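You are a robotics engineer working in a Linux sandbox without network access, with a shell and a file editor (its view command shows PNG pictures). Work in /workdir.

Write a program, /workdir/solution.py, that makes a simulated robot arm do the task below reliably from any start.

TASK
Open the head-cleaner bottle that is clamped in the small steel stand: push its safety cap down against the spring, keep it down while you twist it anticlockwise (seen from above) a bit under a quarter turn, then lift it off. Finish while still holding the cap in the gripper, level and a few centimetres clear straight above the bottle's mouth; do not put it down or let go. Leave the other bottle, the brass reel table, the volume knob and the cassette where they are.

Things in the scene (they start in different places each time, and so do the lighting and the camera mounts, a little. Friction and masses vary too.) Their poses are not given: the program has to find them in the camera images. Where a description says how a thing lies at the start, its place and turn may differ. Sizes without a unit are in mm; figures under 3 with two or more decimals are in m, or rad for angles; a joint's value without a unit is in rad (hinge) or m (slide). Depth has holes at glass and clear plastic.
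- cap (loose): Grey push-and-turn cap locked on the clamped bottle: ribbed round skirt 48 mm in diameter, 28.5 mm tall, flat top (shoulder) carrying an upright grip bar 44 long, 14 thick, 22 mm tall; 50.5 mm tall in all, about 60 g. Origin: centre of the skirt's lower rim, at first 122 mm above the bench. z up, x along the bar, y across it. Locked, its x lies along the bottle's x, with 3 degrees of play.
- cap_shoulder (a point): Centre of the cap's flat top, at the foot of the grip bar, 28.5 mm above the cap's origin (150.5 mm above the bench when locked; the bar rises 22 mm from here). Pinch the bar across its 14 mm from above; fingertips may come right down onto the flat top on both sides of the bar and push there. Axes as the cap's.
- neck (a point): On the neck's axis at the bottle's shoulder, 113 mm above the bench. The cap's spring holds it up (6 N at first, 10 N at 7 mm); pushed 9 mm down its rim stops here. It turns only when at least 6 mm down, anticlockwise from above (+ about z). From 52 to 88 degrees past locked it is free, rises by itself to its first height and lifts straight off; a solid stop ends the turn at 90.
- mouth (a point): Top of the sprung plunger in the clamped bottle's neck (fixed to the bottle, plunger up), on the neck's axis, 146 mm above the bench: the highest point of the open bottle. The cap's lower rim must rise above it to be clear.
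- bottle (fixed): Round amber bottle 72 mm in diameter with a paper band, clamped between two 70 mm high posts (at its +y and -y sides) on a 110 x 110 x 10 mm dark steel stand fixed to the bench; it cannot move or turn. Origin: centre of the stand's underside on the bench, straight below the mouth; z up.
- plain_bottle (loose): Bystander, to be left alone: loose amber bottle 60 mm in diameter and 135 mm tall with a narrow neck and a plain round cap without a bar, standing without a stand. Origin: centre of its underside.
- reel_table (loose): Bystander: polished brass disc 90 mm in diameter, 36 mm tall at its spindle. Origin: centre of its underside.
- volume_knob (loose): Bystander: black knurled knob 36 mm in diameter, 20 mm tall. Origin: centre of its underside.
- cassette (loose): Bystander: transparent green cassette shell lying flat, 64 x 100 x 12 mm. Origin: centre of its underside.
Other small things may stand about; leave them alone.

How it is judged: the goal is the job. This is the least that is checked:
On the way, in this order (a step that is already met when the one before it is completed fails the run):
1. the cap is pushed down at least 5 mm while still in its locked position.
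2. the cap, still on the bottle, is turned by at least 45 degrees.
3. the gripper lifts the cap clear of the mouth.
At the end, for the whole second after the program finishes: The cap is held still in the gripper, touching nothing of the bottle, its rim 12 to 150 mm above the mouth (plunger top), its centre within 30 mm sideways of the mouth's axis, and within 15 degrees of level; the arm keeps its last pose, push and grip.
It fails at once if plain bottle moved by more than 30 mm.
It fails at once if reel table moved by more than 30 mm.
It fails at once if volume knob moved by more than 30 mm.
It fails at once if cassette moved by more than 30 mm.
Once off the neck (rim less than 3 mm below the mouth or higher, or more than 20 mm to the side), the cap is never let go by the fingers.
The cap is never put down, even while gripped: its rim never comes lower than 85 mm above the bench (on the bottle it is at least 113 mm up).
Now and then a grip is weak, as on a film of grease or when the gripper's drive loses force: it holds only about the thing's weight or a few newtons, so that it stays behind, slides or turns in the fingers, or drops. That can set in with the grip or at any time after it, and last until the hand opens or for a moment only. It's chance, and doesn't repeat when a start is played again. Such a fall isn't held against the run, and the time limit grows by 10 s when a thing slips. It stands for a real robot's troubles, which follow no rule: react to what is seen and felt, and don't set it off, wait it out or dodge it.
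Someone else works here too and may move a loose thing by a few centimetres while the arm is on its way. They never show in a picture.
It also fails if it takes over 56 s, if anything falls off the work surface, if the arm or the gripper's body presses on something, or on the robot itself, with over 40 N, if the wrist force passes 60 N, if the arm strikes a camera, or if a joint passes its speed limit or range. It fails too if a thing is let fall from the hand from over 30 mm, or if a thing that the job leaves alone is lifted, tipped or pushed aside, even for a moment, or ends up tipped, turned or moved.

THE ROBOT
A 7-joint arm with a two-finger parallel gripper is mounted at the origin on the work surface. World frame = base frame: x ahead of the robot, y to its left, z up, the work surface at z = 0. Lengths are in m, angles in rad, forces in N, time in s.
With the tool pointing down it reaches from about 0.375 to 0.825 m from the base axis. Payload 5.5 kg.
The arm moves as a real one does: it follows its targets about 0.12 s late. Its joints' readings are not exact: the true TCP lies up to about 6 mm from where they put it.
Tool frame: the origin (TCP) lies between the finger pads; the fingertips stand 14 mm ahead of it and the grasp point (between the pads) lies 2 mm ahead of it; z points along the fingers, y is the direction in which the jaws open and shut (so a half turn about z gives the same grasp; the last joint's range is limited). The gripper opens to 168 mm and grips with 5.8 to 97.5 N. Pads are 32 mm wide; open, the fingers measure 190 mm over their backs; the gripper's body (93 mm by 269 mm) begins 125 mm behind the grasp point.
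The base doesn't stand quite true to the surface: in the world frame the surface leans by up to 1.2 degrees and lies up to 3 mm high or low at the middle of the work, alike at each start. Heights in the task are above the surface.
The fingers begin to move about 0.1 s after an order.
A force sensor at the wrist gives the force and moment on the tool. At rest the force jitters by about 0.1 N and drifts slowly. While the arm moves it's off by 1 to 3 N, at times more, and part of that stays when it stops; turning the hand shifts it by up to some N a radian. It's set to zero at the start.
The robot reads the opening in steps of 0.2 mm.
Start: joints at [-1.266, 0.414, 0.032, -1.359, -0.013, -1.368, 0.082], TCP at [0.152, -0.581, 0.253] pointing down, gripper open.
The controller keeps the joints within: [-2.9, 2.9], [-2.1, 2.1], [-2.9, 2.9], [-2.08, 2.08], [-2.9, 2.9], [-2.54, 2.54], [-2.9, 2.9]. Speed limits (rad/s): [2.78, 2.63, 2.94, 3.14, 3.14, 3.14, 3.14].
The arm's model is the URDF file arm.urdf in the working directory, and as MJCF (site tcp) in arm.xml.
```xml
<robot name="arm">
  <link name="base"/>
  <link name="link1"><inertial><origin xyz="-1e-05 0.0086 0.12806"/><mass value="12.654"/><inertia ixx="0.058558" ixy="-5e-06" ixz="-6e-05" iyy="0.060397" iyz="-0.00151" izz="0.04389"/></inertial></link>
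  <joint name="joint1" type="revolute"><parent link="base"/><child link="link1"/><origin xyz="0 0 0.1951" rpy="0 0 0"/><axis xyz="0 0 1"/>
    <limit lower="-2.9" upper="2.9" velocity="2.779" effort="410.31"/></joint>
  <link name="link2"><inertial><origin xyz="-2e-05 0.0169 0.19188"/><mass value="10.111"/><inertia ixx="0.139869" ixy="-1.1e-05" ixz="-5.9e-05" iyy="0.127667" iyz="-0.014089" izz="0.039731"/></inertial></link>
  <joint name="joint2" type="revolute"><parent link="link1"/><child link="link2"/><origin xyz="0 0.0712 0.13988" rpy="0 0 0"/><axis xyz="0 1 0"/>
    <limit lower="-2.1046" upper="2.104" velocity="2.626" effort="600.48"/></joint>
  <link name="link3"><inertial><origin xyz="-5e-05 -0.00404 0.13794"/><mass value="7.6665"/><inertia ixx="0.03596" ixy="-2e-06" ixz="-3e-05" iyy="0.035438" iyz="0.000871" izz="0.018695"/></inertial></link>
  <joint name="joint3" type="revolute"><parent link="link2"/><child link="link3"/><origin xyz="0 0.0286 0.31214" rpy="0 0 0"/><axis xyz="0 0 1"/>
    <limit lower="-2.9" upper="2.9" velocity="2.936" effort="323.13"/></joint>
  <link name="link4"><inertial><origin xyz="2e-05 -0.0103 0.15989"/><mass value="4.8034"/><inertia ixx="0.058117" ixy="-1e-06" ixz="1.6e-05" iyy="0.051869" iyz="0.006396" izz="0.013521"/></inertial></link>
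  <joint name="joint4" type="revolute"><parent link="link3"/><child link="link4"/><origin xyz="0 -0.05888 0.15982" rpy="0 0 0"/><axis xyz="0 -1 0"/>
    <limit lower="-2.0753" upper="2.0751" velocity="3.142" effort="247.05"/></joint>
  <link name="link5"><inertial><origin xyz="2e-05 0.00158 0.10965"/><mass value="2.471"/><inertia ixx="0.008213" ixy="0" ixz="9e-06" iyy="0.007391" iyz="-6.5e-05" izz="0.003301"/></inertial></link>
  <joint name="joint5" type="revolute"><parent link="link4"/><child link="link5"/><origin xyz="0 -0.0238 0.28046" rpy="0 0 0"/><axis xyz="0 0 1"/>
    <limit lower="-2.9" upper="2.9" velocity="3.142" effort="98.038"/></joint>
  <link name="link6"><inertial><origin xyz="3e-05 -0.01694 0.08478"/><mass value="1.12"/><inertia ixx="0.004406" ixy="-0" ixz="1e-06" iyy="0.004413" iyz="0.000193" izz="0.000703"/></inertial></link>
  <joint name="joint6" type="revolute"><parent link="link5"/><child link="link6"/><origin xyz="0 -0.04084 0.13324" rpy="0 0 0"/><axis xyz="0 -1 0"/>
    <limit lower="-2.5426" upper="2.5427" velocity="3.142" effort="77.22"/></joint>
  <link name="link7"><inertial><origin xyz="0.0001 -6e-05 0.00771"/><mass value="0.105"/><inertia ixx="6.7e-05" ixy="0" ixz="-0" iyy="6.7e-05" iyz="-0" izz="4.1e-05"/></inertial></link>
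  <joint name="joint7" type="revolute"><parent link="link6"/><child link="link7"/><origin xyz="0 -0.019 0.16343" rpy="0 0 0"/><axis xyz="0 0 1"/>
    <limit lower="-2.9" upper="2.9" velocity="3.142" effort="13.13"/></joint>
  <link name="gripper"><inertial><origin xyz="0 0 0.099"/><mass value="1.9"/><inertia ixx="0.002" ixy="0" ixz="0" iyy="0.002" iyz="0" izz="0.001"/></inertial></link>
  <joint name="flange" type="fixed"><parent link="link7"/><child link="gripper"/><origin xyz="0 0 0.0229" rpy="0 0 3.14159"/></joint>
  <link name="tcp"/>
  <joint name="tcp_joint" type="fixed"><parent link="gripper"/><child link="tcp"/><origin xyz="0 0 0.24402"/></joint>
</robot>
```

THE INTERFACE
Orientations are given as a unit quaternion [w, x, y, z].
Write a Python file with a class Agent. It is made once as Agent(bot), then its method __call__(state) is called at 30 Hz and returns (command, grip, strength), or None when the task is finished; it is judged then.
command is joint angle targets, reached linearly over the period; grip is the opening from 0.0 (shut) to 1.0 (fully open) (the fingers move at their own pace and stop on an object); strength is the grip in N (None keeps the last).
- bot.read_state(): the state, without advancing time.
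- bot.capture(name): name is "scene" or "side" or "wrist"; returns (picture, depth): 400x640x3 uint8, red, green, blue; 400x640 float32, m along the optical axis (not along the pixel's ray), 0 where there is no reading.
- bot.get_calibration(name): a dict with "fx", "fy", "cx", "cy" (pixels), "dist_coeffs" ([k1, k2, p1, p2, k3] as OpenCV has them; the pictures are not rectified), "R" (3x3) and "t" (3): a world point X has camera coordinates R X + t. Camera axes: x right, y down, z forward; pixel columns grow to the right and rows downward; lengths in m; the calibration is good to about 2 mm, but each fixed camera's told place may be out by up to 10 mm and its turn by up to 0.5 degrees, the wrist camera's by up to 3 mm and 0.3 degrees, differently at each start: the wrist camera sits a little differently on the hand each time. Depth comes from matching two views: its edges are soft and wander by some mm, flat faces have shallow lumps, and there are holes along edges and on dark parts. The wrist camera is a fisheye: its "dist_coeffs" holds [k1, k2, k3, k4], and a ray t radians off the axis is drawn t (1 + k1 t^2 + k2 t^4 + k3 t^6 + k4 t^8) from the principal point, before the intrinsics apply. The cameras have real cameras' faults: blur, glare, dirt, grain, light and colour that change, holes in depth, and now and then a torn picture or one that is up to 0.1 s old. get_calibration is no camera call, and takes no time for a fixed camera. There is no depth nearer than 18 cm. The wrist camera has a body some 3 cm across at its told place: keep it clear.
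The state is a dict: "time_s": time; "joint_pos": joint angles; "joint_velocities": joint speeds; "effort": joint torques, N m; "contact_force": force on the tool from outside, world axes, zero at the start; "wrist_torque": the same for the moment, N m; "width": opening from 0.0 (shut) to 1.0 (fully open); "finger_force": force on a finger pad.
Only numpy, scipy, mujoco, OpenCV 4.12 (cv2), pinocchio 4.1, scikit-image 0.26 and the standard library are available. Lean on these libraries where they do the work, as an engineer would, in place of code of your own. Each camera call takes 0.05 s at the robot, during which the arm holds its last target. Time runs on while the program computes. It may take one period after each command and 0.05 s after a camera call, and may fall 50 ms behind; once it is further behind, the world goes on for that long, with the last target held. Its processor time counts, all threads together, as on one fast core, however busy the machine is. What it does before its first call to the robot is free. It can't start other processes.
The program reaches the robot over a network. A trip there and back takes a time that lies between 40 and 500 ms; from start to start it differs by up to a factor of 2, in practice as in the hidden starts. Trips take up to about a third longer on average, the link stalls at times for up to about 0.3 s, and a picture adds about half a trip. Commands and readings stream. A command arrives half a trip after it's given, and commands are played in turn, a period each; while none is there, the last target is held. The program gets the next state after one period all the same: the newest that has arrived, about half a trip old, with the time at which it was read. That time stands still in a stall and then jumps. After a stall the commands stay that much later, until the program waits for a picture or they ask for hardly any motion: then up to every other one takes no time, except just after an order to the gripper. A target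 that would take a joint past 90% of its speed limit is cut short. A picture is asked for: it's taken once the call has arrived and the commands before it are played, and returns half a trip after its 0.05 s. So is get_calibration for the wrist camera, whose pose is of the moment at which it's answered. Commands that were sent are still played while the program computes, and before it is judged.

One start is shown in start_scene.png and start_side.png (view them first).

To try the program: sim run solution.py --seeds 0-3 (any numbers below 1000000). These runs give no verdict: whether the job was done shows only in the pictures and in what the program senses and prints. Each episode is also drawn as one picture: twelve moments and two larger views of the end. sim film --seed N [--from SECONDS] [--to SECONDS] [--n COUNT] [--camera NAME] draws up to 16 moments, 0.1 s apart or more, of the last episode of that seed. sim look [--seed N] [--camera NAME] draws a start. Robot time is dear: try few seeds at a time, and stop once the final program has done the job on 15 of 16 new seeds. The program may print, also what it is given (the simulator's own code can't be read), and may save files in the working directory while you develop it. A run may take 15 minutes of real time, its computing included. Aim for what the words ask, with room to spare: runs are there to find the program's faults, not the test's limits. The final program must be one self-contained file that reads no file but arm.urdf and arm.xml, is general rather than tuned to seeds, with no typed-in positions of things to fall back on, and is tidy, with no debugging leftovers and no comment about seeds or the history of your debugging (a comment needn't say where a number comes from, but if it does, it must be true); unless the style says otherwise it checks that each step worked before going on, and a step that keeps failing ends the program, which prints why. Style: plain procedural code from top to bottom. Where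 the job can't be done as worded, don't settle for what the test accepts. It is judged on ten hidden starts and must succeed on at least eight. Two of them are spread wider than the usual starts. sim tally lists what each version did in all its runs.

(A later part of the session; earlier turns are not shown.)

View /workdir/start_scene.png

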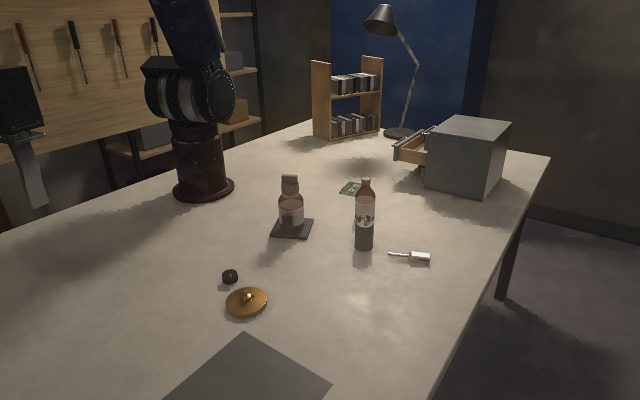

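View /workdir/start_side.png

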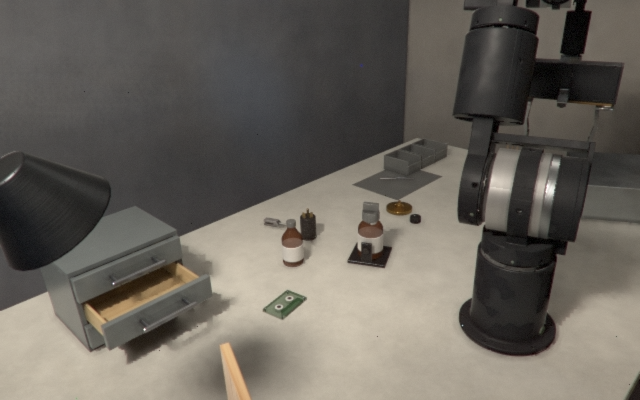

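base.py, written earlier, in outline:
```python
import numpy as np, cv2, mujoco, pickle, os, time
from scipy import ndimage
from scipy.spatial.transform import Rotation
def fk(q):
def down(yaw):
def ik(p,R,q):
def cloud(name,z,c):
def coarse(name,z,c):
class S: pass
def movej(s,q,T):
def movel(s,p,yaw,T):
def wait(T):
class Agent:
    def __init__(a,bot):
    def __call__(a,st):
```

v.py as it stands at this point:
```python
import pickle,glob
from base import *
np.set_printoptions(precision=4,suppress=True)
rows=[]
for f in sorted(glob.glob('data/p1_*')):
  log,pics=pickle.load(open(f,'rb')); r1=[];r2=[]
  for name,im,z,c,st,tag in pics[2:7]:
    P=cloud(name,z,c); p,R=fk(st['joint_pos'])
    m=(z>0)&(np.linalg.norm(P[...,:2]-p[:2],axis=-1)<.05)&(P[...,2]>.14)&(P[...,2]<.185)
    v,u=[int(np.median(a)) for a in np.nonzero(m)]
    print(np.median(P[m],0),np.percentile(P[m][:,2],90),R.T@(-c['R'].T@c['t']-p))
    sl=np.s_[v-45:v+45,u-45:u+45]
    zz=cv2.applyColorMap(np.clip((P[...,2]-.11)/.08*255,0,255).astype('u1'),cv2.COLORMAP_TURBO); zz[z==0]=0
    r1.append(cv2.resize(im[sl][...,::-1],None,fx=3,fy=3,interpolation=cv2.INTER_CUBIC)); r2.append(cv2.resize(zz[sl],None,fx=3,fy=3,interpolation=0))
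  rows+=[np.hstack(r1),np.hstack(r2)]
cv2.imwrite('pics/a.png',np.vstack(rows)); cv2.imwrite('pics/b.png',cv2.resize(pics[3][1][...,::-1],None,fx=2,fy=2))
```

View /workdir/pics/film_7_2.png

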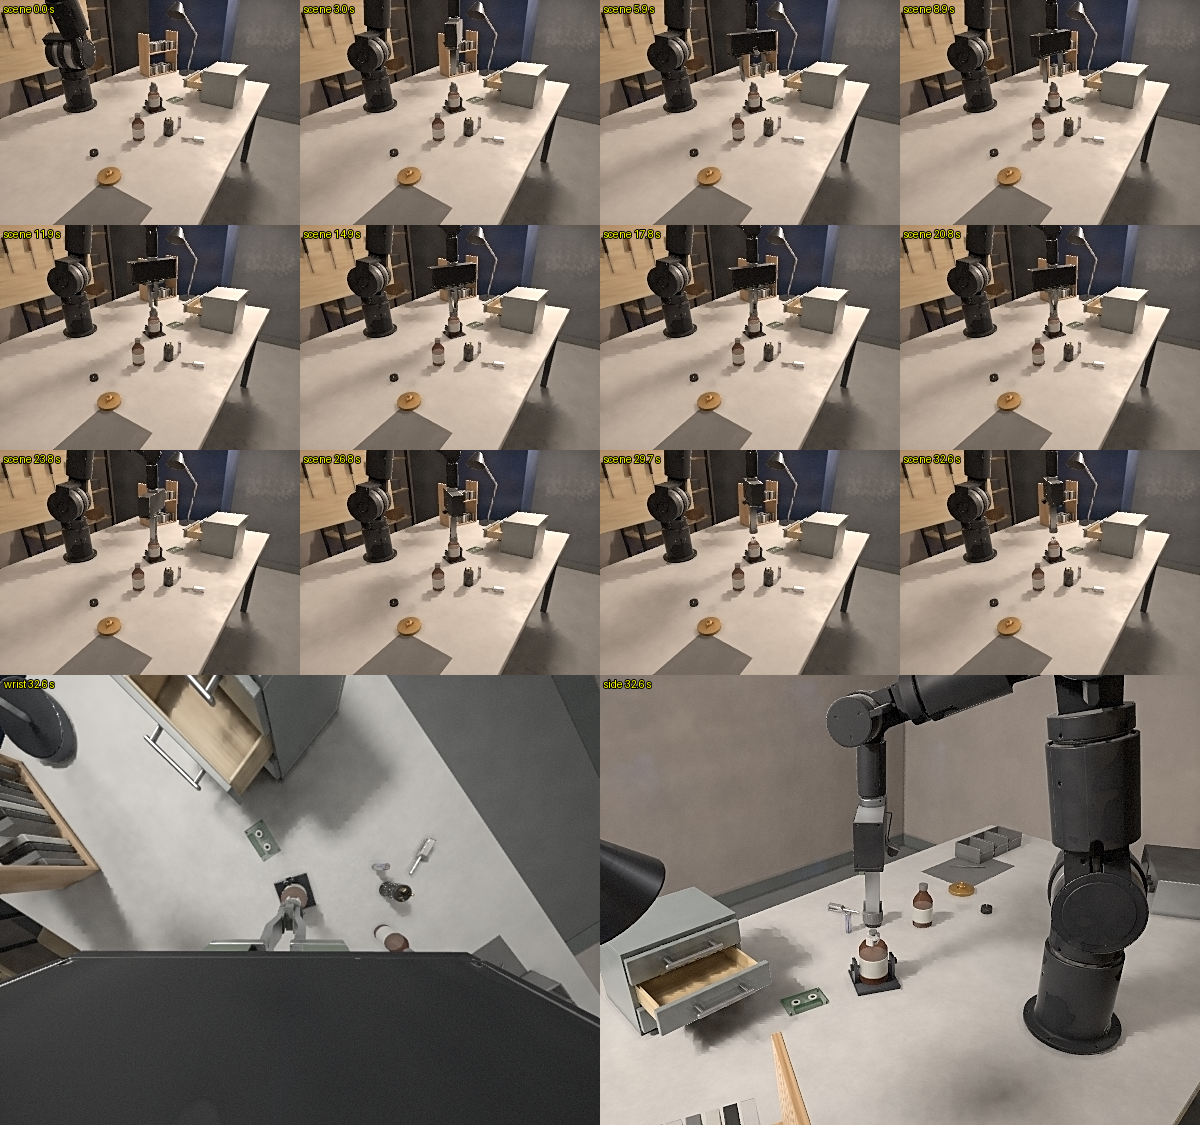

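```bash
cd /workdir; cat > v.py <<'E'
import pickle,glob
from base import *
np.set_printoptions(precision=4,suppress=True)
rows=[]
for f in sorted(glob.glob('data/p2_*')):
  log,pics=pickle.load(open(f,'rb')); r1=[];r2=[]
  for name,im,z,c,st,tag in pics[6:10]:
    P=cloud(name,z,c); p,R=fk(st['joint_pos']); T=(P-p)@R
    v,u=232,302
    sl=np.s_[v-40:v+40,u-40:u+40]
    zz=cv2.applyColorMap(np.clip((T[...,2]+.02)/.08*255,0,255).astype('u1'),cv2.COLORMAP_TURBO); zz[z==0]=0
    r1.append(cv2.resize(im[sl][...,::-1],None,fx=4,fy=4,interpolation=cv2.INTER_CUBIC)); r2.append(cv2.resize(zz[sl],None,fx=4,fy=4,interpolation=0))
  rows+=[np.hstack(r1),np.hstack(r2)]
cv2.imwrite('pics/a.png',np.vstack(rows))
E
python3 v.py
```

View /workdir/pics/a.png

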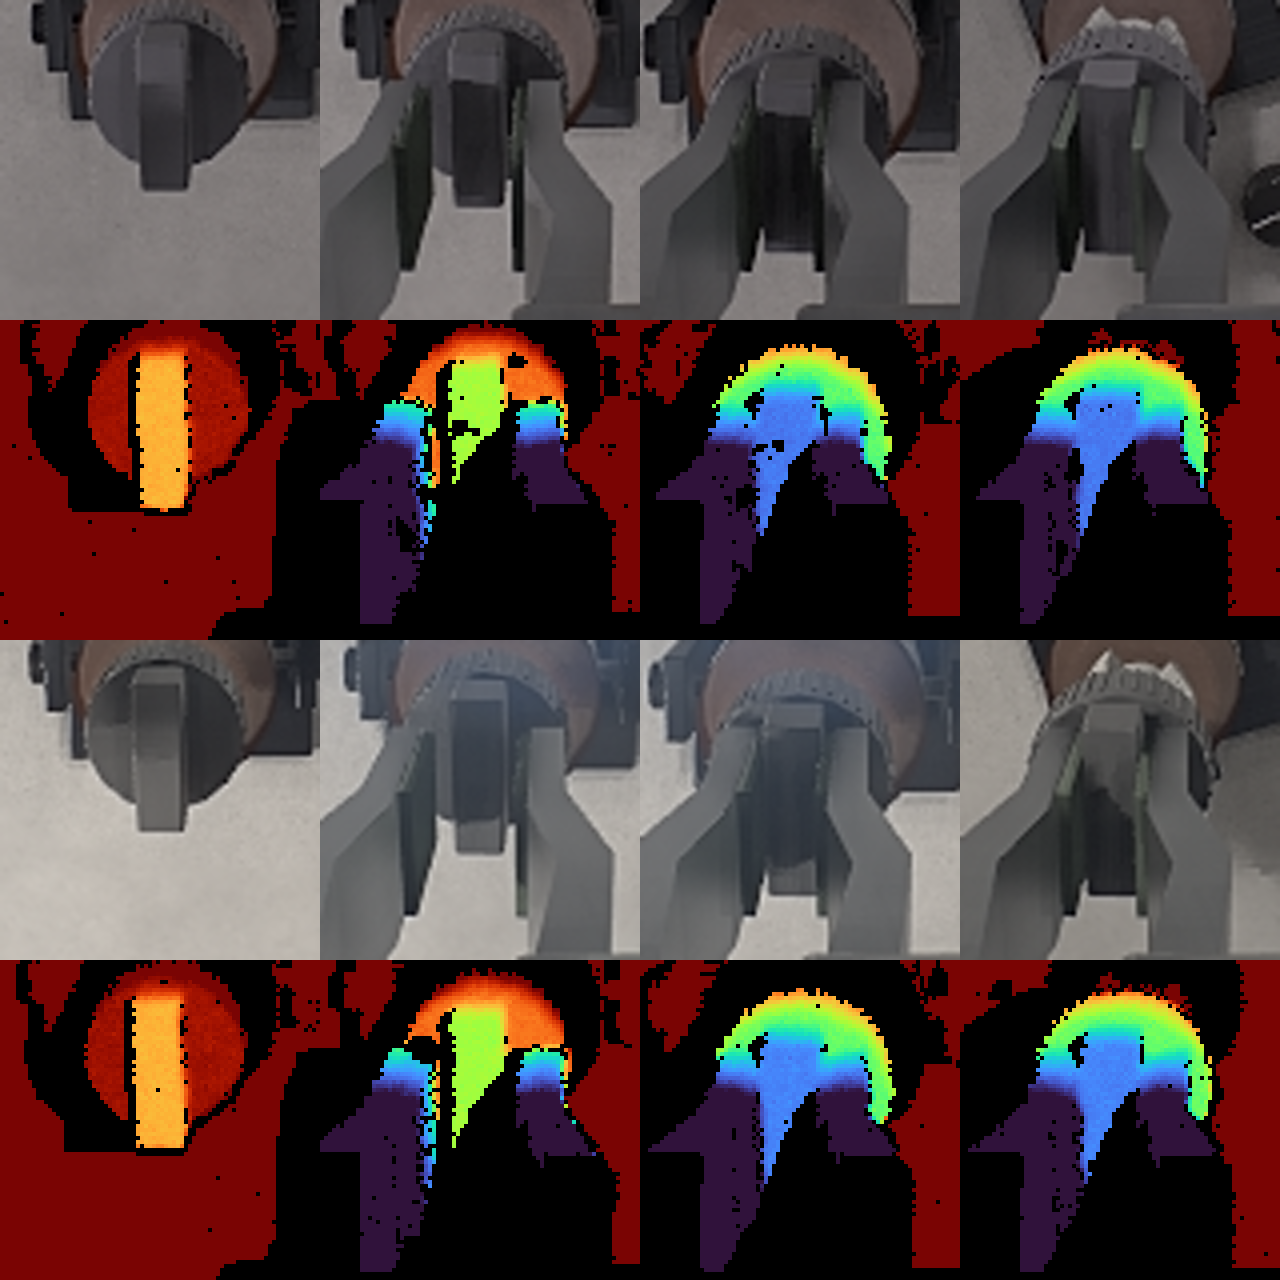

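```bash
cd /workdir; cat > solution.py <<'E'
"""Open the push-and-turn cap of the clamped bottle and hold it above the mouth.

The fixed cameras give the bottle's rough place, the wrist camera the cap's pose and touch its
height. Functions that take robot time are generators that yield once per control period.
"""
from types import SimpleNamespace

import cv2
import mujoco
import numpy as np
from scipy import ndimage
from scipy.optimize import least_squares
from scipy.spatial.transform import Rotation

PERIOD = 1 / 30
UP = np.array([0.0, 0.0, 1.0])
FLIP = np.diag([1.0, -1.0, -1.0])   # from the cap's axes to those of the hand that holds it

# The cap. Its pose is that of the centre of the bar's top face.
BAR = np.array([0.044, 0.014, 0.022])
SKIRT_RADIUS = 0.024
SKIRT_HEIGHT = 0.0285
TOP_HEIGHT = 0.1725                 # bar's top above the bench when locked
NECK_OVERLAP = 0.024                # rise that brings the cap's rim level with the mouth

# The hand.
FULL_OPENING = 0.168
LOOK_OPENING = 0.110                # keeps the fingers' depth shadows off the cap
STRADDLE_OPENING = 0.022            # the fingertips pass the bar and land on the flat top
GRIP_FORCE = 25.0
GRASP_DEPTH = BAR[2] - 0.014        # TCP below the bar's top, fingertips on the flat top
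FIRST_LOOK_WRIST = -2.6             # last joint's angle for the first look

# The job.
LOOK_HEIGHT = 0.05
PUSH_DEPTH = 0.008                  # the cap turns from 6 mm down and stops at 9 mm
TWIST = np.radians(75)              # the cap is free from 52 to 88 degrees
CLEARANCE = 0.030                   # rim above the mouth at the end
ATTEMPTS = 4

MODEL = mujoco.MjModel.from_xml_path("arm.xml")
DATA = mujoco.MjData(MODEL)


class Failure(Exception):
    """The job can't go on."""


class Setback(Exception):
    """This attempt went wrong with the cap out of the hand or on the neck; try again."""


# ---------------------------------------------------------------- kinematics

def forward(q):
    """Position and rotation matrix of the TCP."""
    DATA.qpos[:] = q
    mujoco.mj_kinematics(MODEL, DATA)
    return DATA.site("tcp").xpos.copy(), DATA.site("tcp").xmat.reshape(3, 3).copy()


def inverse(pos, rot, q):
    """Joint angles near q for a TCP pose; the redundant third joint stays as it is."""
    q = q.copy()
    used = [0, 1, 3, 4, 5, 6]
    jac = np.zeros((6, 7))
    for _ in range(50):
        now_pos, now_rot = forward(q)
        error = np.r_[pos - now_pos, Rotation.from_matrix(rot @ now_rot.T).as_rotvec()]
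        if np.abs(error).max() < 1e-6:
            return q
        mujoco.mj_comPos(MODEL, DATA)
        mujoco.mj_jacSite(MODEL, DATA, jac[:3], jac[3:], MODEL.site("tcp").id)
        step = np.linalg.solve(jac[:, used], error)
        q[used] += step * min(1.0, 0.3 / np.abs(step).max())
    raise Failure(f"the point {pos.round(3)} is out of reach")


def about_z(angle):
    return Rotation.from_euler("z", angle).as_matrix()


def heading(rot):
    return np.arctan2(rot[1, 0], rot[0, 0])


def tilt(rot):
    return np.arccos(min(1.0, abs(rot[2, 2])))


def wrap_half_turn(angle, lowest):
    """The angle, moved by half turns into [lowest, lowest + pi)."""
    return (angle - lowest) % np.pi + lowest


# ---------------------------------------------------------------- motion and touch

def tcp(arm):
    return forward(arm.state["joint_pos"])[0]


def gap(arm):
    return arm.state["width"] * FULL_OPENING


def force(arm):
    """Force on the tool since the last call of zero_force."""
    return arm.state["contact_force"] - arm.force_zero


def zero_force(arm):
    arm.force_zero = arm.state["contact_force"].copy()


def wait_until(condition, timeout):
    """Hold the targets until the condition is met; returns whether it was."""
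    for _ in range(round(timeout / PERIOD)):
        if condition():
            return True
        yield
    return condition()


def pause(duration):
    for _ in range(round(duration / PERIOD)):
        yield


def settle(arm, tolerance=0.0005, stop=lambda: False):
    """Wait for the readings to catch up with the targets, or for stop."""
    goal = forward(arm.q)[0]

    def arrived():
        joint_error = np.abs(arm.state["joint_pos"] - arm.q).max()
        return np.linalg.norm(tcp(arm) - goal) < tolerance and joint_error < 10 * tolerance

    yield from wait_until(lambda: arrived() or stop(), 1.2)


def ramp(duration):
    """Progress from 0 to 1, one value per period, with a smooth start and end."""
    u = np.linspace(0, 1, int(np.ceil(duration / PERIOD)) + 1)[1:]
    return u * u * (3 - 2 * u)


def move_joints(arm, goal):
    """Move through free space."""
    start = arm.q
    speeds = np.array([0.7, 0.7, 0.7, 0.7, 1.0, 1.0, 1.5])
    for u in ramp(max(0.7, (np.abs(goal - start) / speeds).max())):
        arm.q = start + u * (goal - start)
        yield
    yield from settle(arm)


def move_line(arm, pos, rot, duration, stop=lambda: False):
    """Move the TCP in a straight line; returns False if stop cut the move short."""
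    start_pos, start_rot = forward(arm.q)
    turn = Rotation.from_matrix(rot @ start_rot.T).as_rotvec()
    for u in ramp(duration):
        if stop():
            return False
        step_rot = Rotation.from_rotvec(u * turn).as_matrix() @ start_rot
        arm.q = inverse(start_pos + u * (pos - start_pos), step_rot, arm.q)
        yield
    return True


def move_to_height(arm, z, duration, stop=lambda: False):
    pos, rot = forward(arm.q)
    return (yield from move_line(arm, np.r_[pos[:2], z], rot, duration, stop))


def feel_down(arm, lowest, speed, stop):
    """Creep down until stop is met; returns the TCP's height then, or None at the lowest height.

    The target stays close to the last reading, so a slow link can't drive the hand in hard.
    """
    pos, rot = forward(arm.q)
    free_z = tcp(arm)[2]
    for _ in range(round(10 / PERIOD)):
        if stop():
            return (free_z + tcp(arm)[2]) / 2
        free_z = tcp(arm)[2]
        if free_z < lowest:
            break
        pos[2] = min(pos[2], max(pos[2] - speed * PERIOD, free_z - 0.003))
        arm.q = inverse(pos, rot, arm.q)
        yield
    return None


def open_fingers(arm, opening):
    arm.opening = opening
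    if not (yield from wait_until(lambda: abs(gap(arm) - opening) < 0.002, 2.5)):
        raise Failure("the fingers don't open as ordered")


# ---------------------------------------------------------------- vision

def point_cloud(arm, camera):
    """Take a depth picture; returns its points in the world frame."""
    depth = arm.bot.capture(camera)[1]
    cal = arm.bot.get_calibration(camera)
    if camera not in arm.rays:
        matrix = np.array([[cal["fx"], 0, cal["cx"]], [0, cal["fy"], cal["cy"]], [0, 0, 1]])
        pixels = np.indices(depth.shape, dtype=float)[::-1].reshape(2, -1).T[:, None].copy()
        lens = cv2.fisheye if camera == "wrist" else cv2
        xy = lens.undistortPoints(pixels, matrix, np.asarray(cal["dist_coeffs"]))[:, 0]
        arm.rays[camera] = np.c_[xy, np.ones(len(xy))]
    depth = depth.ravel()
    seen = depth > 0
    return (arm.rays[camera][seen] * depth[seen, None] - cal["t"]) @ cal["R"]


def heights_above_bench(points):
    terms = np.c_[points[:, :2], np.ones(len(points))]
    flat = np.flatnonzero(np.abs(points[:, 2]) < 0.04)[::5]
    for _ in range(4):
        plane = np.linalg.lstsq(terms[flat], points[flat, 2], rcond=None)[0]
        error = points[flat, 2] - terms[flat] @ plane
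        flat = flat[np.abs(error) < 2 * error.std()]
    return points[:, 2] - terms @ plane


def clusters(points, cell):
    """Index arrays of the groups of points that hang together, seen from above."""
    if len(points) == 0:
        return []
    cells = ((points[:, :2] - points[:, :2].min(axis=0)) / cell).astype(int)
    grid = np.zeros(cells.max(axis=0) + 1, bool)
    grid[tuple(cells.T)] = True
    labels, count = ndimage.label(grid, np.ones((3, 3)))
    return [np.flatnonzero(labels[tuple(cells.T)] == k + 1) for k in range(count)]


def rough_places(arm):
    """Places where the fixed cameras see something slim that is as tall as the capped bottle.

    Those that both cameras see come first, then those nearest in height.
    """
    sightings = []
    for camera in ("scene", "side"):
        points = point_cloud(arm, camera)
        reach = np.linalg.norm(points[:, :2], axis=1)
        points = points[(reach > 0.25) & (reach < 0.95)]
        height = heights_above_bench(points)
        tall = (height > TOP_HEIGHT - 0.032) & (height < 0.3)
        points, height = points[tall], height[tall]
        for group in clusters(points, 0.015):
            centre = np.median(points[group, :2], axis=0)
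            spread = np.percentile(np.linalg.norm(points[group, :2] - centre, axis=1), 80)
            misfit = abs(np.percentile(height[group], 97) - TOP_HEIGHT)
            if len(group) >= 15 and spread < 0.035 and misfit < 0.02:
                sightings.append((misfit, centre))
    places = []
    while sightings:
        first = sightings[0][1]
        same = [s for s in sightings if np.linalg.norm(s[1] - first) < 0.06]
        sightings = [s for s in sightings if np.linalg.norm(s[1] - first) >= 0.06]
        places.append((-len(same), min(s[0] for s in same), np.mean([s[1] for s in same], axis=0)))
    return [np.r_[p[2], TOP_HEIGHT] for p in sorted(places, key=lambda p: p[:2])]


def cap_distance(local):
    """Signed distances from the cap's surface of points given in the cap's frame."""
    def solid(excess):
        return np.linalg.norm(np.maximum(excess, 0), axis=1) + np.minimum(excess.max(axis=1), 0)

    bar = np.abs(local + UP * BAR[2] / 2) - BAR / 2
    skirt = np.c_[np.linalg.norm(local[:, :2], axis=1) - SKIRT_RADIUS,
                  np.abs(local[:, 2] + BAR[2] + SKIRT_HEIGHT / 2) - SKIRT_HEIGHT / 2]
    return np.minimum(solid(bar), solid(skirt))


def fit_cap(points, guess):
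    """Pose of a roughly upright cap near the guess, or None if the points show none."""
    offset = points - guess
    points = points[(np.linalg.norm(offset[:, :2], axis=1) < 0.055) & (np.abs(offset[:, 2]) < 0.04)]
    if len(points) < 200:
        return None
    top = points[points[:, 2] > np.percentile(points[:, 2], 95) - 0.010]
    start = np.median(top, axis=0)
    along = np.linalg.eigh(np.cov(top[:, :2].T))[1][:, 1]
    start_rot = about_z(np.arctan2(along[1], along[0]))
    offset = points - start
    points = points[(np.linalg.norm(offset[:, :2], axis=1) < 0.038) & (offset[:, 2] > -0.04)]

    def pose(x):
        return start + x[:3], Rotation.from_rotvec(x[3:]).as_matrix() @ start_rot

    def local(x):
        pos, rot = pose(x)
        return (points - pos) @ rot

    fit = least_squares(lambda x: cap_distance(local(x)), np.zeros(6), loss="soft_l1",
                        f_scale=0.0007, x_scale=[0.001] * 3 + [0.05] * 3, max_nfev=40)
    fitting = np.abs(fit.fun) < 0.002
    on_cap = local(fit.x)[fitting]
    on_bar = on_cap[on_cap[:, 2] > -0.003]
    on_flat = on_cap[np.abs(on_cap[:, 2] + BAR[2]) < 0.003]
    if fitting.mean() < 0.75 or min(len(on_bar), len(on_flat)) < 100 or np.ptp(on_bar[:, 0]) < 0.036:
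        return None
    return pose(fit.x)


def look_at_cap(arm, guess):
    """The cap's pose from the wrist camera, or None. Shifts the hand if a view is poor."""
    pos, rot = forward(arm.q)
    for shift in ([0, 0, 0], [-0.02, 0, 0], [0, 0.02, 0]):
        if any(shift):
            yield from move_joints(arm, inverse(pos + rot @ shift, rot, arm.q))
        cap = fit_cap(point_cloud(arm, "wrist") - rot @ arm.camera_error, guess)
        if cap is not None:
            return cap
    return None


def cap_in_hand(arm):
    """How far the held bar has slid out of the fingers and how far it has tipped, or None."""
    for _ in range(3):
        points = point_cloud(arm, "wrist")
        pos, rot = forward(arm.bot.read_state()["joint_pos"])
        x, y, z = ((points - pos) @ rot - arm.camera_error).T
        slot = (np.abs(y) < 0.0045) & (np.abs(x) < 0.017) & (np.abs(z) < 0.02)
        if slot.sum() >= 30:
            x, z = x[slot], z[slot]
            line = least_squares(lambda c: c[0] + c[1] * x - z, [np.median(z), 0.0],
                                 loss="cauchy", f_scale=0.001).x
            return line[0] + GRASP_DEPTH, abs(np.arctan(line[1]))
    return None


# ---------------------------------------------------------------- steps of the job

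def hover(arm, pos, rot, lowest_wrist):
    """Bring the hand over a cap's bar, with the last joint in a half turn from lowest_wrist."""
    goal = inverse(pos + LOOK_HEIGHT * rot[:, 2], rot @ FLIP, arm.q)
    goal[6] = wrap_half_turn(goal[6], lowest_wrist)
    yield from move_joints(arm, goal)


def find_cap(arm):
    """Find the locked cap and end above it, jaws square to the bar; returns the bar top's centre.

    The cap is seen twice with the hand turned at least a quarter turn in between. An error in
    the camera's mounting turns with the hand while the cap stays, so the two can be told apart.
    """
    arm.opening = LOOK_OPENING
    for _ in range(2):
        for guess in rough_places(arm)[:3]:
            outward = about_z(np.arctan2(guess[1], guess[0])) @ FLIP
            goal = inverse(guess + 0.09 * UP, outward, arm.q)
            goal[6] = FIRST_LOOK_WRIST
            yield from move_joints(arm, goal)
            first = yield from look_at_cap(arm, guess)
            if first is None:
                continue
            first_rot = forward(arm.q)[1]
            yield from hover(arm, first[0], about_z(heading(first[1])), FIRST_LOOK_WRIST + np.pi / 2)
            second = yield from look_at_cap(arm, first[0])
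            if second is None:
                continue
            rot = forward(arm.q)[1]
            error = np.linalg.solve((rot - first_rot)[:2, :2], (second[0] - first[0])[:2])
            if np.linalg.norm(error) > 0.008:
                continue
            arm.camera_error = np.r_[error, 0.0]
            yaw = wrap_half_turn(heading(second[1]), heading(rot) - np.pi / 2)
            return second[0] - rot @ arm.camera_error, yaw
        yield from move_to_height(arm, 0.3, 1.0)
    raise Failure("the cameras show no cap with a grip bar")


def straddle_bar(arm, pos, rot, standoff):
    """Lower the parted fingers on both sides of the bar, to standoff above the cap's flat top."""
    arm.opening = STRADDLE_OPENING
    axis, hand = rot[:, 2], rot @ FLIP
    yield from move_line(arm, pos + 0.024 * axis, hand, 0.7)
    yield from open_fingers(arm, STRADDLE_OPENING)
    yield from settle(arm)
    zero_force(arm)
    clear = yield from move_line(arm, pos + (standoff - GRASP_DEPTH) * axis, hand, 1.3,
                                 lambda: np.linalg.norm(force(arm)) > 8)
    if not clear:
        raise Setback("the fingers met something on the way down")
    yield from settle(arm, 0.001)


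def touch_cap(arm, top):
    """Feel for the flat top of the locked cap; returns the TCP's height at the touch."""
    zero_force(arm)
    touch = yield from feel_down(arm, top[2] - GRASP_DEPTH - 0.007, 0.006,
                                 lambda: arm.state["finger_force"] > 1.5 or force(arm)[2] > 4)
    if touch is None:
        raise Setback("the fingertips didn't find the cap's flat top")
    return touch


def bar_in_fingers(arm):
    return abs(gap(arm) - BAR[1]) < 0.002


def grip_is_firm(arm):
    return bar_in_fingers(arm) and arm.state["finger_force"] > 0.6 * GRIP_FORCE


def secure_grip(arm):
    """Pinch the bar, and open and pinch again if the grip feels weak. The cap must be supported."""
    for _ in range(3):
        arm.opening = 0.0
        if (yield from wait_until(lambda: grip_is_firm(arm), 1.2)):
            return
        print("The grip is weak: opening and gripping again.")
        yield from open_fingers(arm, STRADDLE_OPENING + 0.004)
    raise Setback("no firm grip on the bar")


def push_down(arm, touch):
    """Press the cap down against its spring, to just above the solid stop."""
    goal = touch - PUSH_DEPTH

    def bottomed():
        return force(arm)[2] > 18

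    target = goal
    for _ in range(3):
        yield from move_to_height(arm, target, 0.9, bottomed)
        yield from settle(arm, 0.0008, bottomed)
        short = tcp(arm)[2] - goal
        if short < 0.0008 or (bottomed() and short < 0.0015):
            if force(arm)[2] < 4:
                raise Setback("the cap's spring can't be felt")
            return
        if bottomed():
            break
        target -= min(short, 0.001)
    raise Setback("the cap doesn't go down far enough")


def twist(arm, yaw):
    """Turn the pressed cap until its bar has the given heading."""
    rest = arm.state["wrist_torque"][2]

    def jammed():
        return (abs(arm.state["wrist_torque"][2] - rest) > 0.5 or gap(arm) > BAR[1] + 0.004
                or np.linalg.norm(force(arm)) > 40)

    if not (yield from move_line(arm, forward(arm.q)[0], about_z(yaw) @ FLIP, 2.0, jammed)):
        raise Setback("the cap didn't turn with the hand")
    yield from settle(arm, 0.002)


def put_back(arm, touch):
    """Lower a badly held cap onto the neck, the only place where the fingers may open."""
    yield from feel_down(arm, touch + 0.001, 0.02, lambda: force(arm)[2] > 4 or gap(arm) < 0.008)
    if not bar_in_fingers(arm):
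        return
    held = cap_in_hand(arm)
    slide = held[0] if held else 0.0
    if tcp(arm)[2] - slide > touch + NECK_OVERLAP - 0.006:
        yield from move_to_height(arm, touch + NECK_OVERLAP + CLEARANCE + slide, 1.5)
        raise Failure("the cap is badly held and won't go back on the neck for a new grip")


def lift_off(arm, touch):
    """Lift the freed cap clear of the mouth and make sure that it sits still and level."""
    def caught():
        return force(arm)[2] < -12

    def trouble():
        return caught() or not grip_is_firm(arm)

    if tcp(arm)[2] < touch:
        yield from move_to_height(arm, touch + 0.003, 0.9, trouble)
    slide = 0.0
    for _ in range(4):
        goal = touch + NECK_OVERLAP + CLEARANCE + slide
        yield from move_to_height(arm, goal, 1.8, trouble)
        yield from settle(arm, 0.001, caught)
        if caught():
            raise Setback("the cap is still caught on the neck")
        before, after = cap_in_hand(arm), cap_in_hand(arm)
        yield
        if gap(arm) < 0.008:
            raise Setback("the cap slipped out of the fingers")
        if not (before and after and grip_is_firm(arm)):
            break
        slide, tipped = after
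        if abs(slide - before[0]) > 0.0007 or slide > 0.012 or tipped > np.radians(10):
            break
        clearance = tcp(arm)[2] - touch - NECK_OVERLAP - slide
        if clearance > CLEARANCE - 0.005:
            return clearance
    yield from put_back(arm, touch)
    raise Setback("the cap wasn't held firmly")


def back_off(arm, top):
    """Let go of the bar and rise to where the wrist camera sees the whole cap."""
    yield from open_fingers(arm, STRADDLE_OPENING + 0.010)
    yield from move_to_height(arm, max(top[2] + LOOK_HEIGHT, tcp(arm)[2]), 1.0)
    yield from open_fingers(arm, LOOK_OPENING)
    yield from settle(arm)


def open_bottle(arm):
    top, locked_yaw = yield from find_cap(arm)
    lowest_wrist = np.clip(arm.q[6] - 2.2, -2.8, -0.35)
    pos, rot = top, about_z(locked_yaw)
    touch = None
    for _ in range(ATTEMPTS):
        try:
            turned = wrap_half_turn(heading(rot) - locked_yaw, -np.pi / 4)
            seated = pos[2] < top[2] + 0.004
            if touch is None:
                yield from straddle_bar(arm, pos, rot, 0.005)
                touch = yield from touch_cap(arm, pos)
                arm.camera_error[2] = touch + GRASP_DEPTH - pos[2]
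                top = np.r_[top[:2], touch + GRASP_DEPTH]
            else:
                yield from straddle_bar(arm, pos, rot, 0.001)
            yield from secure_grip(arm)
            if seated and abs(turned - TWIST) > np.radians(8):
                yield from push_down(arm, touch)
                yield from secure_grip(arm)
                yield from twist(arm, locked_yaw + TWIST)
                yield from secure_grip(arm)
            clearance = yield from lift_off(arm, touch)
            print(f"Done: the cap is held {clearance * 1000:.0f} mm above the mouth.")
            return
        except Setback as setback:
            print(f"Setback: {setback}.")
        yield from back_off(arm, top)
        cap = yield from look_at_cap(arm, top)
        if cap is None:
            raise Failure("the cap is no longer on the bottle")
        pos, rot = cap
        if tilt(rot) < np.radians(5):
            rot = about_z(heading(rot))
        yield from hover(arm, pos, rot, lowest_wrist)
        rot = forward(arm.q)[1] @ FLIP
    raise Failure(f"the cap is not off after {ATTEMPTS} attempts")


class Agent:
    def __init__(self, bot):
        state = bot.read_state()
        self.arm = SimpleNamespace(bot=bot, state=state, q=state["joint_pos"].copy(),
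                                   opening=FULL_OPENING, force_zero=np.zeros(3),
                                   camera_error=np.zeros(3), rays={})
        self.job = open_bottle(self.arm)

    def __call__(self, state):
        self.arm.state = state
        try:
            next(self.job)
        except StopIteration:
            return None
        except Failure as failure:
            print(f"Stopped: {failure}.")
            return None
        return self.arm.q, self.arm.opening / FULL_OPENING, GRIP_FORCE
E
cat > t.py <<'E'
import pickle,glob,time
from solution import *
import solution as S
np.set_printoptions(precision=4,suppress=True)
class B:
    def capture(s,n): return s.p[1],s.p[2]
    def get_calibration(s,n): return s.p[3]
    def read_state(s): return s.p[4]
b=B(); arm=SimpleNamespace(bot=b,rays={},camera_error=np.zeros(3))
for f in sorted(glob.glob('data/p[12]_*')):
  log,pics=pickle.load(open(f,'rb')); print(f)
  for k,p in enumerate(pics[2:10]):
    if p[0]!='wrist': continue
    b.p=p; g=forward(p[4]['joint_pos'])[0]; g[2]=.1725
    if 'p2' in f and k>5: print('hand',cap_in_hand(arm)); continue
    t=time.time(); P=point_cloud(arm,'wrist'); t1=time.time(); r=fit_cap(P,g)
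    print(None if r is None else (r[0],round(np.degrees(heading(r[1]))%180,1),round(np.degrees(tilt(r[1])),1)),round(t1-t,3),round(time.time()-t1,3))
q0=log[0][1]
for r in (.35,.375,.4,.75,.8,.825):
  for z in (.15,.26):
    try: print(r,z,inverse(np.array([r,0,z]),FLIP,q0).round(2))
    except Exception as e: print(e)
E
OMP_NUM_THREADS=1 python3 t.py
```

```text
data/p1_44596.pkl
(array([0.6245, 0.2344, 0.1691]), np.float64(151.0), np.float64(0.4)) 0.026 0.016
None 0.003 0.031
None 0.004 0.025
None 0.004 0.031
None 0.004 0.035
None 0.004 0.039
data/p1_45441.pkl
None 0.004 0.018
None 0.004 0.041
None 0.004 0.033
None 0.004 0.034
None 0.003 0.026
None 0.003 0.029
data/p1_45594.pkl
(array([0.4351, 0.2004, 0.1681]), np.float64(152.1), np.float64(1.2)) 0.004 0.018
None 0.004 0.018
None 0.004 0.031
None 0.004 0.024
None 0.004 0.018
None 0.004 0.023
data/p2_45441.pkl
(array([ 0.4553, -0.2358,  0.1724]), np.float64(4.8), np.float64(1.1)) 0.004 0.016
(array([ 0.4561, -0.2385,  0.1724]), np.float64(3.5), np.float64(0.6)) 0.004 0.021
(array([ 0.4562, -0.2383,  0.1727]), np.float64(6.7), np.float64(0.6)) 0.004 0.02
(array([ 0.4545, -0.237 ,  0.1727]), np.float64(6.3), np.float64(0.7)) 0.004 0.022
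(array([ 0.4545, -0.2371,  0.1727]), np.float64(7.6), np.float64(0.7)) 0.007 0.027
None 0.004 0.046
hand (np.float64(0.0002606367164134293), np.float64(0.03444783741525771))
hand (np.float64(-6.111328789937774e-05), np.float64(0.0065550904050697256))
data/p2_45594.pkl
(array([0.4346, 0.2006, 0.1679]), np.float64(151.0), np.float64(1.0)) 0.004 0.018
(array([0.4403, 0.2006, 0.1678]), np.float64(152.9), np.float64(0.5)) 0.004 0.018
(array([0.4398, 0.201 , 0.168 ]), np.float64(152.8), np.float64(0.7)) 0.004 0.021
(array([0.4344, 0.2032, 0.1679]), np.float64(153.5), np.float64(1.4)) 0.004 0.022
(array([0.4348, 0.2033, 0.168 ]), np.float64(153.6), np.float64(1.0)) 0.004 0.02
None 0.004 0.029
hand (np.float64(0.001229225089722055), np.float64(0.0021891470680608727))
hand (np.float64(0.001125539436990476), np.float64(0.0022879989616749895))
0.35 0.15 [ 0.09 -0.    0.03 -2.15  0.   -0.99  0.12]
0.35 0.26 [ 0.09 -0.11  0.03 -1.96  0.   -1.29  0.12]
0.375 0.15 [ 0.08  0.05  0.03 -2.1  -0.   -0.99  0.12]
0.375 0.26 [ 0.08 -0.06  0.03 -1.91  0.   -1.29  0.11]
0.4 0.15 [ 0.08  0.1   0.03 -2.04 -0.   -1.    0.11]
0.4 0.26 [ 0.07 -0.01  0.03 -1.86  0.   -1.29  0.11]
0.75 0.15 [ 0.04  0.8   0.03 -0.96 -0.02 -1.38  0.07]
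0.75 0.26 [ 0.05  0.78  0.03 -0.73 -0.02 -1.63  0.07]
0.8 0.15 [ 0.04  0.95  0.03 -0.69 -0.03 -1.51  0.06]
0.8 0.26 [ 0.05  0.99  0.03 -0.33 -0.03 -1.82  0.06]
0.825 0.15 [ 0.04  1.05  0.03 -0.5  -0.03 -1.6   0.06]
the point [0.825 0.    0.26 ] is out of reach
```

```bash
cd /workdir; python3 - <<'E'
s=open('solution.py').read()
a=s.index("    fitting = np.abs(fit.fun) < 0.002"); b=s.index("def look_at_cap")
s=s[:a]+'''    pos, rot = pose(fit.x)
    x, y, z = local(fit.x).T
    on_bar = (np.abs(z) < 0.004) & (np.abs(x) < 0.028) & (np.abs(y) < 0.011)
    on_flat = np.abs(z + BAR[2]) < 0.003
    if np.mean(np.abs(fit.fun) < 0.002) < 0.75 or min(on_bar.sum(), on_flat.sum()) < 100:
        return None

    # Soft edges pull the fit sideways; the outline of the bar's top places the cap better.
    outline = cv2.moments(cv2.convexHull(np.c_[x, y][on_bar].astype(np.float32) * 1000))
    centre = np.array([outline["m10"], outline["m01"], 0]) / outline["m00"] / 1000
    spread = np.array([[outline["mu20"], outline["mu11"]], [outline["mu11"], outline["mu02"]]])
    variances, axes = np.linalg.eigh(spread / outline["m00"])
    width, length = np.sqrt(12 * variances) / 1000
    if abs(length - BAR[0]) > 0.004 or abs(width - BAR[1]) > 0.004:
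        return None
    return pos + rot @ centre, rot @ about_z(np.arctan2(axes[1, 1], axes[0, 1]))


'''+s[b:]
s=s.replace('''        cap = fit_cap(point_cloud(arm, "wrist") - rot @ arm.camera_error, guess)
''','''        points = point_cloud(arm, "wrist") - rot @ arm.camera_error
        past_fingers = (points - pos) @ rot[:, 2] > 0.022
        cap = fit_cap(points[past_fingers], guess)
''')
s=s.replace('''        if np.abs(error).max() < 1e-6:
            return q
''','''        if np.abs(error).max() < 1e-6:
            if np.any(np.abs(q[:6]) > MODEL.jnt_range[:6, 1] - 0.005):
                break
            return q
''')
open('solution.py','w').write(s)
t=open('t.py').read()
t=t.replace("r=fit_cap(P,g)","pp,RR=forward(p[4]['joint_pos']); r=fit_cap(P[(P-pp)@RR[:,2]>.022],g)")
open('t.py','w').write(t)
E
sed 's/^    if abs(length - BAR/    print(round(length*1e3,1),round(width*1e3,1),np.mean(np.abs(fit.fun) < 0.002).round(2),end=" ")\n&/' solution.py > sol_dbg.py; sed 's/solution/sol_dbg/' t.py > t2.py; python3 t2.py | head -40
```

```text
data/p1_44596.pkl
41.4 12.4 0.96 (array([0.625 , 0.2353, 0.1691]), np.float64(152.7), np.float64(0.4)) 0.022 0.027
41.8 13.9 0.99 (array([0.6256, 0.2349, 0.1689]), np.float64(151.5), np.float64(0.6)) 0.003 0.023
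30.8 13.3 0.99 None 0.004 0.021
41.6 13.5 0.98 (array([0.6256, 0.2351, 0.1688]), np.float64(151.2), np.float64(0.5)) 0.003 0.021
40.3 13.5 0.99 (array([0.6259, 0.234 , 0.1688]), np.float64(151.4), np.float64(0.9)) 0.003 0.02
40.3 13.3 0.99 (array([0.6256, 0.2338, 0.1689]), np.float64(151.1), np.float64(0.3)) 0.003 0.019
data/p1_45441.pkl
29.9 13.2 0.97 None 0.004 0.02
30.1 13.1 0.99 None 0.004 0.023
41.3 13.5 0.99 (array([ 0.4543, -0.2377,  0.1726]), np.float64(5.9), np.float64(0.5)) 0.004 0.018
30.2 13.8 0.99 None 0.004 0.022
41.0 13.3 0.97 (array([ 0.456 , -0.2378,  0.1727]), np.float64(5.8), np.float64(0.6)) 0.003 0.02
41.6 13.8 0.97 (array([ 0.4556, -0.2374,  0.1727]), np.float64(6.5), np.float64(0.6)) 0.003 0.02
data/p1_45594.pkl
41.1 13.8 0.98 (array([0.4357, 0.2006, 0.1681]), np.float64(151.1), np.float64(1.2)) 0.004 0.02
39.9 11.0 0.99 None 0.004 0.022
41.7 13.8 0.99 (array([0.4389, 0.2004, 0.168 ]), np.float64(151.9), np.float64(0.7)) 0.004 0.019
38.6 11.1 0.99 None 0.004 0.025
33.7 13.4 0.99 None 0.003 0.023
34.3 13.5 0.99 None 0.004 0.023
data/p2_45441.pkl
41.0 12.9 0.98 (array([ 0.4558, -0.2364,  0.1724]), np.float64(4.7), np.float64(1.1)) 0.004 0.018
41.6 12.6 0.99 (array([ 0.4546, -0.2385,  0.1724]), np.float64(4.3), np.float64(0.6)) 0.004 0.024
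42.6 12.5 0.99 (array([ 0.4555, -0.2385,  0.1727]), np.float64(5.1), np.float64(0.6)) 0.004 0.023
41.4 12.7 0.99 (array([ 0.4556, -0.237 ,  0.1727]), np.float64(4.8), np.float64(0.7)) 0.004 0.025
40.9 12.5 0.99 (array([ 0.4558, -0.2372,  0.1727]), np.float64(5.0), np.float64(0.7)) 0.005 0.031
None 0.004 0.041
hand (np.float64(0.0002606367164134293), np.float64(0.03444783741525771))
hand (np.float64(-6.111328789937774e-05), np.float64(0.0065550904050697256))
data/p2_45594.pkl
41.5 13.7 0.96 (array([0.4355, 0.2008, 0.1679]), np.float64(151.3), np.float64(1.0)) 0.004 0.022
41.0 13.2 0.99 (array([0.4393, 0.2013, 0.1678]), np.float64(152.4), np.float64(0.5)) 0.004 0.023
41.2 12.9 0.99 (array([0.4387, 0.2018, 0.168 ]), np.float64(152.9), np.float64(0.7)) 0.004 0.025
40.6 12.4 0.99 (array([0.4354, 0.2026, 0.168 ]), np.float64(152.1), np.float64(1.4)) 0.004 0.028
41.2 12.9 1.0 (array([0.4352, 0.2025, 0.168 ]), np.float64(151.6), np.float64(1.0)) 0.004 0.023
None 0.004 0.034
hand (np.float64(0.001229225089722055), np.float64(0.0021891470680608727))
hand (np.float64(0.001125539436990476), np.float64(0.0022879989616749895))
the point [0.35 0.   0.15] is out of reach
```

```bash
cd /workdir; python3 - <<'E'
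s=open('solution.py').read()
s=s.replace("    if abs(length - BAR[0]) > 0.004 or abs(width - BAR[1]) > 0.004:\n","    if not (-0.0055 < length - BAR[0] < 0.003 and -0.0035 < width - BAR[1] < 0.003):\n")
open('solution.py','w').write(s)
E
cat > harness.py <<'E'

# ---- test harness
import pickle, builtins
_Agent=Agent; _G={}
def print(*a): builtins.print(f"[{_G['arm'].state['time_s']:.1f}]",*a)
def _trace(name,gen):
    f=globals()[name]
    def g(*a,**k):
        _G['tag']=name[:6]; r=yield from f(*a,**k)
        if name=='look_at_cap' and r is not None: print(name,r[0].round(4),round(np.degrees(heading(r[1]))%180,1),round(np.degrees(tilt(r[1])),1))
        elif r is not None or name=='look_at_cap': print(name,r,_G['arm'].camera_error.round(4))
        if name in('push_down','twist'): print(name,'depth %.1f'%((_G['touch']-tcp(_G['arm'])[2])*1e3),force(_G['arm']).round(1))
        if name=='touch_cap': _G['touch']=r
        return r
    def h(*a,**k):
        r=f(*a,**k)
        if name!='fit_cap' or r is None: print(name,None if r is None else np.round(r,4).tolist())
        return r
    globals()[name]=g if gen else h
for n in 'look_at_cap straddle_bar touch_cap secure_grip push_down twist put_back lift_off back_off'.split(): _trace(n,1)
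for n in 'cap_in_hand rough_places fit_cap'.split(): _trace(n,0)
class _Bot:
    def __init__(s,b): s.b=b; s.pics=[]; s.read_state=b.read_state
    def capture(s,n): s.last=s.b.capture(n); return s.last
    def get_calibration(s,n):
        c=s.b.get_calibration(n); s.pics.append((n,*s.last,c,s.b.read_state(),_G.get('tag'))); return c
class Agent(_Agent):
    def __init__(s,bot):
        s.B=_Bot(bot); super().__init__(s.B); _G['arm']=s.arm; _G['tag']=''; s.log=[]; s.n=0
    def __call__(s,st):
        st=fault_in(s,dict(st)); r=super().__call__(st)
        if r is None:
            key=int(abs(s.B.pics[0][3]['t'][0])*1e6); pickle.dump((s.log,s.B.pics),open(f'/workdir/data/r_{key}.pkl','wb')); print('saved',key); return None
        r=fault_out(s,st,r); s.log.append((st,r[0].copy(),r[1],r[2],_G['tag'])); return r
def fault_in(s,st): return st
def fault_out(s,st,r): return r
E
cat > f_drop.py <<'E'
def fault_out(s,st,r):
    if _G['tag']=='lift_o' and (s.n or forward(r[0])[0][2]>_G['touch']+0.053) and s.n<22:
        s.n+=1
        if s.n>12: return r[0],0.017/0.168,r[2]
    return r
E
cat solution.py harness.py > dev.py; sim run dev.py --seeds 5-8
```

```text
seed 5: ran (20.93 s, 0.07 s of it while the program computed)
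  peaks (forces smoothed over 0.04 s; joint_speed as a share of its limit): {'wrist_N': 9.91, 'joint_speed': 0.7}
  printed:
    [0.0] rough_places [[0.5369, -0.2616, 0.1725]]
    [3.1] look_at_cap [ 0.5292 -0.2622  0.1722] 166.7 0.9
    [6.2] look_at_cap [ 0.5336 -0.2657  0.1719] 165.1 1.2
    [10.3] touch_cap 0.16570938233534552 [0.003  0.0003 0.    ]
    [12.9] push_down depth 7.3 [-1.9 -1.3 10. ]
    [15.2] twist depth 7.3 [0.6 0.8 9.8]
    [18.1] cap_in_hand [-0.0002, 0.0009]
    [18.1] cap_in_hand [-0.0002, 0.0057]
    [19.4] lift_off 0.03024966832074976 [0.003  0.0003 0.0018]
    [19.4] Done: the cap is held 30 mm above the mouth.
    [19.4] saved 470423
seed 6: ran (23.44 s, 0.06 s of it while the program computed)
  peaks (forces smoothed over 0.04 s; joint_speed as a share of its limit): {'wrist_N': 10.41, 'joint_speed': 0.7}
  printed:
    [0.0] rough_places [[0.4979, 0.1017, 0.1725]]
    [3.6] fit_cap None
    [5.7] look_at_cap [0.4972 0.095  0.1716] 170.4 0.9
    [9.0] look_at_cap [0.4972 0.0944 0.1714] 170.4 0.7
    [13.6] touch_cap 0.16247653455772612 [0.     0.0003 0.    ]
    [15.4] push_down depth 7.4 [-0.7 -2.9  9.6]
    [17.8] twist depth 7.5 [-0.1 -1.7 10. ]
    [20.8] cap_in_hand [-0.0003, 0.0204]
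    [20.8] cap_in_hand [-0.0003, 0.0061]
    [21.9] lift_off 0.030456383458497154 [ 0.      0.0003 -0.001 ]
    [21.9] Done: the cap is held 30 mm above the mouth.
    [21.9] saved 461982
seed 7: ran (25.94 s, 0.12 s of it while the program computed)
  peaks (forces smoothed over 0.04 s; joint_speed as a share of its limit): {'wrist_N': 11.87, 'joint_speed': 0.7}
  printed:
    [0.0] rough_places [[0.5162, -0.1497, 0.1725]]
    [3.1] look_at_cap [ 0.51   -0.1602  0.1722] 160.6 0.4
    [6.0] look_at_cap [ 0.5095 -0.1581  0.1723] 160.8 1.2
    [10.2] touch_cap 0.16460339565350993 [-0.0008 -0.0008  0.    ]
    [14.7] push_down depth 8.1 [-0.1 -1.  10.6]
    [15.9] The grip is weak: opening and gripping again.
    [18.9] twist depth 8.0 [-1.3 -0.1 11.2]
    [20.0] The grip is weak: opening and gripping again.
    [23.7] cap_in_hand [-0.0002, 0.0057]
    [23.7] cap_in_hand [-0.0003, 0.0039]
    [24.5] lift_off 0.030311417803571696 [-0.0008 -0.0008  0.0003]
    [24.5] Done: the cap is held 30 mm above the mouth.
    [24.5] saved 464832
seed 8: ran (23.3 s, 0.06 s of it while the program computed)
  peaks (forces smoothed over 0.04 s; joint_speed as a share of its limit): {'wrist_N': 10.14, 'joint_speed': 0.7}
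  printed:
    [0.0] rough_places [[0.4331, 0.1305, 0.1725]]
    [4.2] look_at_cap [0.4279 0.1339 0.1695] 19.0 0.1
    [7.1] look_at_cap [0.4277 0.1353 0.1695] 19.0 0.8
    [11.5] touch_cap 0.1616990303406108 [-0.     -0.0007  0.    ]
    [13.4] push_down depth 7.5 [ 0.5 -3.7  9.9]
    [15.7] twist depth 7.6 [0.3 2.1 9.8]
    [17.4] cap_in_hand [0.0021, 0.0077]
    [17.4] cap_in_hand [0.002, 0.0146]
    [20.6] cap_in_hand [0.0019, 0.0197]
    [20.6] cap_in_hand [0.002, 0.0022]
    [21.8] lift_off 0.029939766154287166 [-0.     -0.0007  0.0002]
    [21.8] Done: the cap is held 30 mm above the mouth.
    [21.8] saved 439656
seed 5 drawn, picture: /workdir/pics/film_11_5.png
seed 6 drawn, picture: /workdir/pics/film_11_6.png
seed 7 drawn, picture: /workdir/pics/film_11_7.png
seed 8 drawn, picture: /workdir/pics/film_11_8.png
4 run
```

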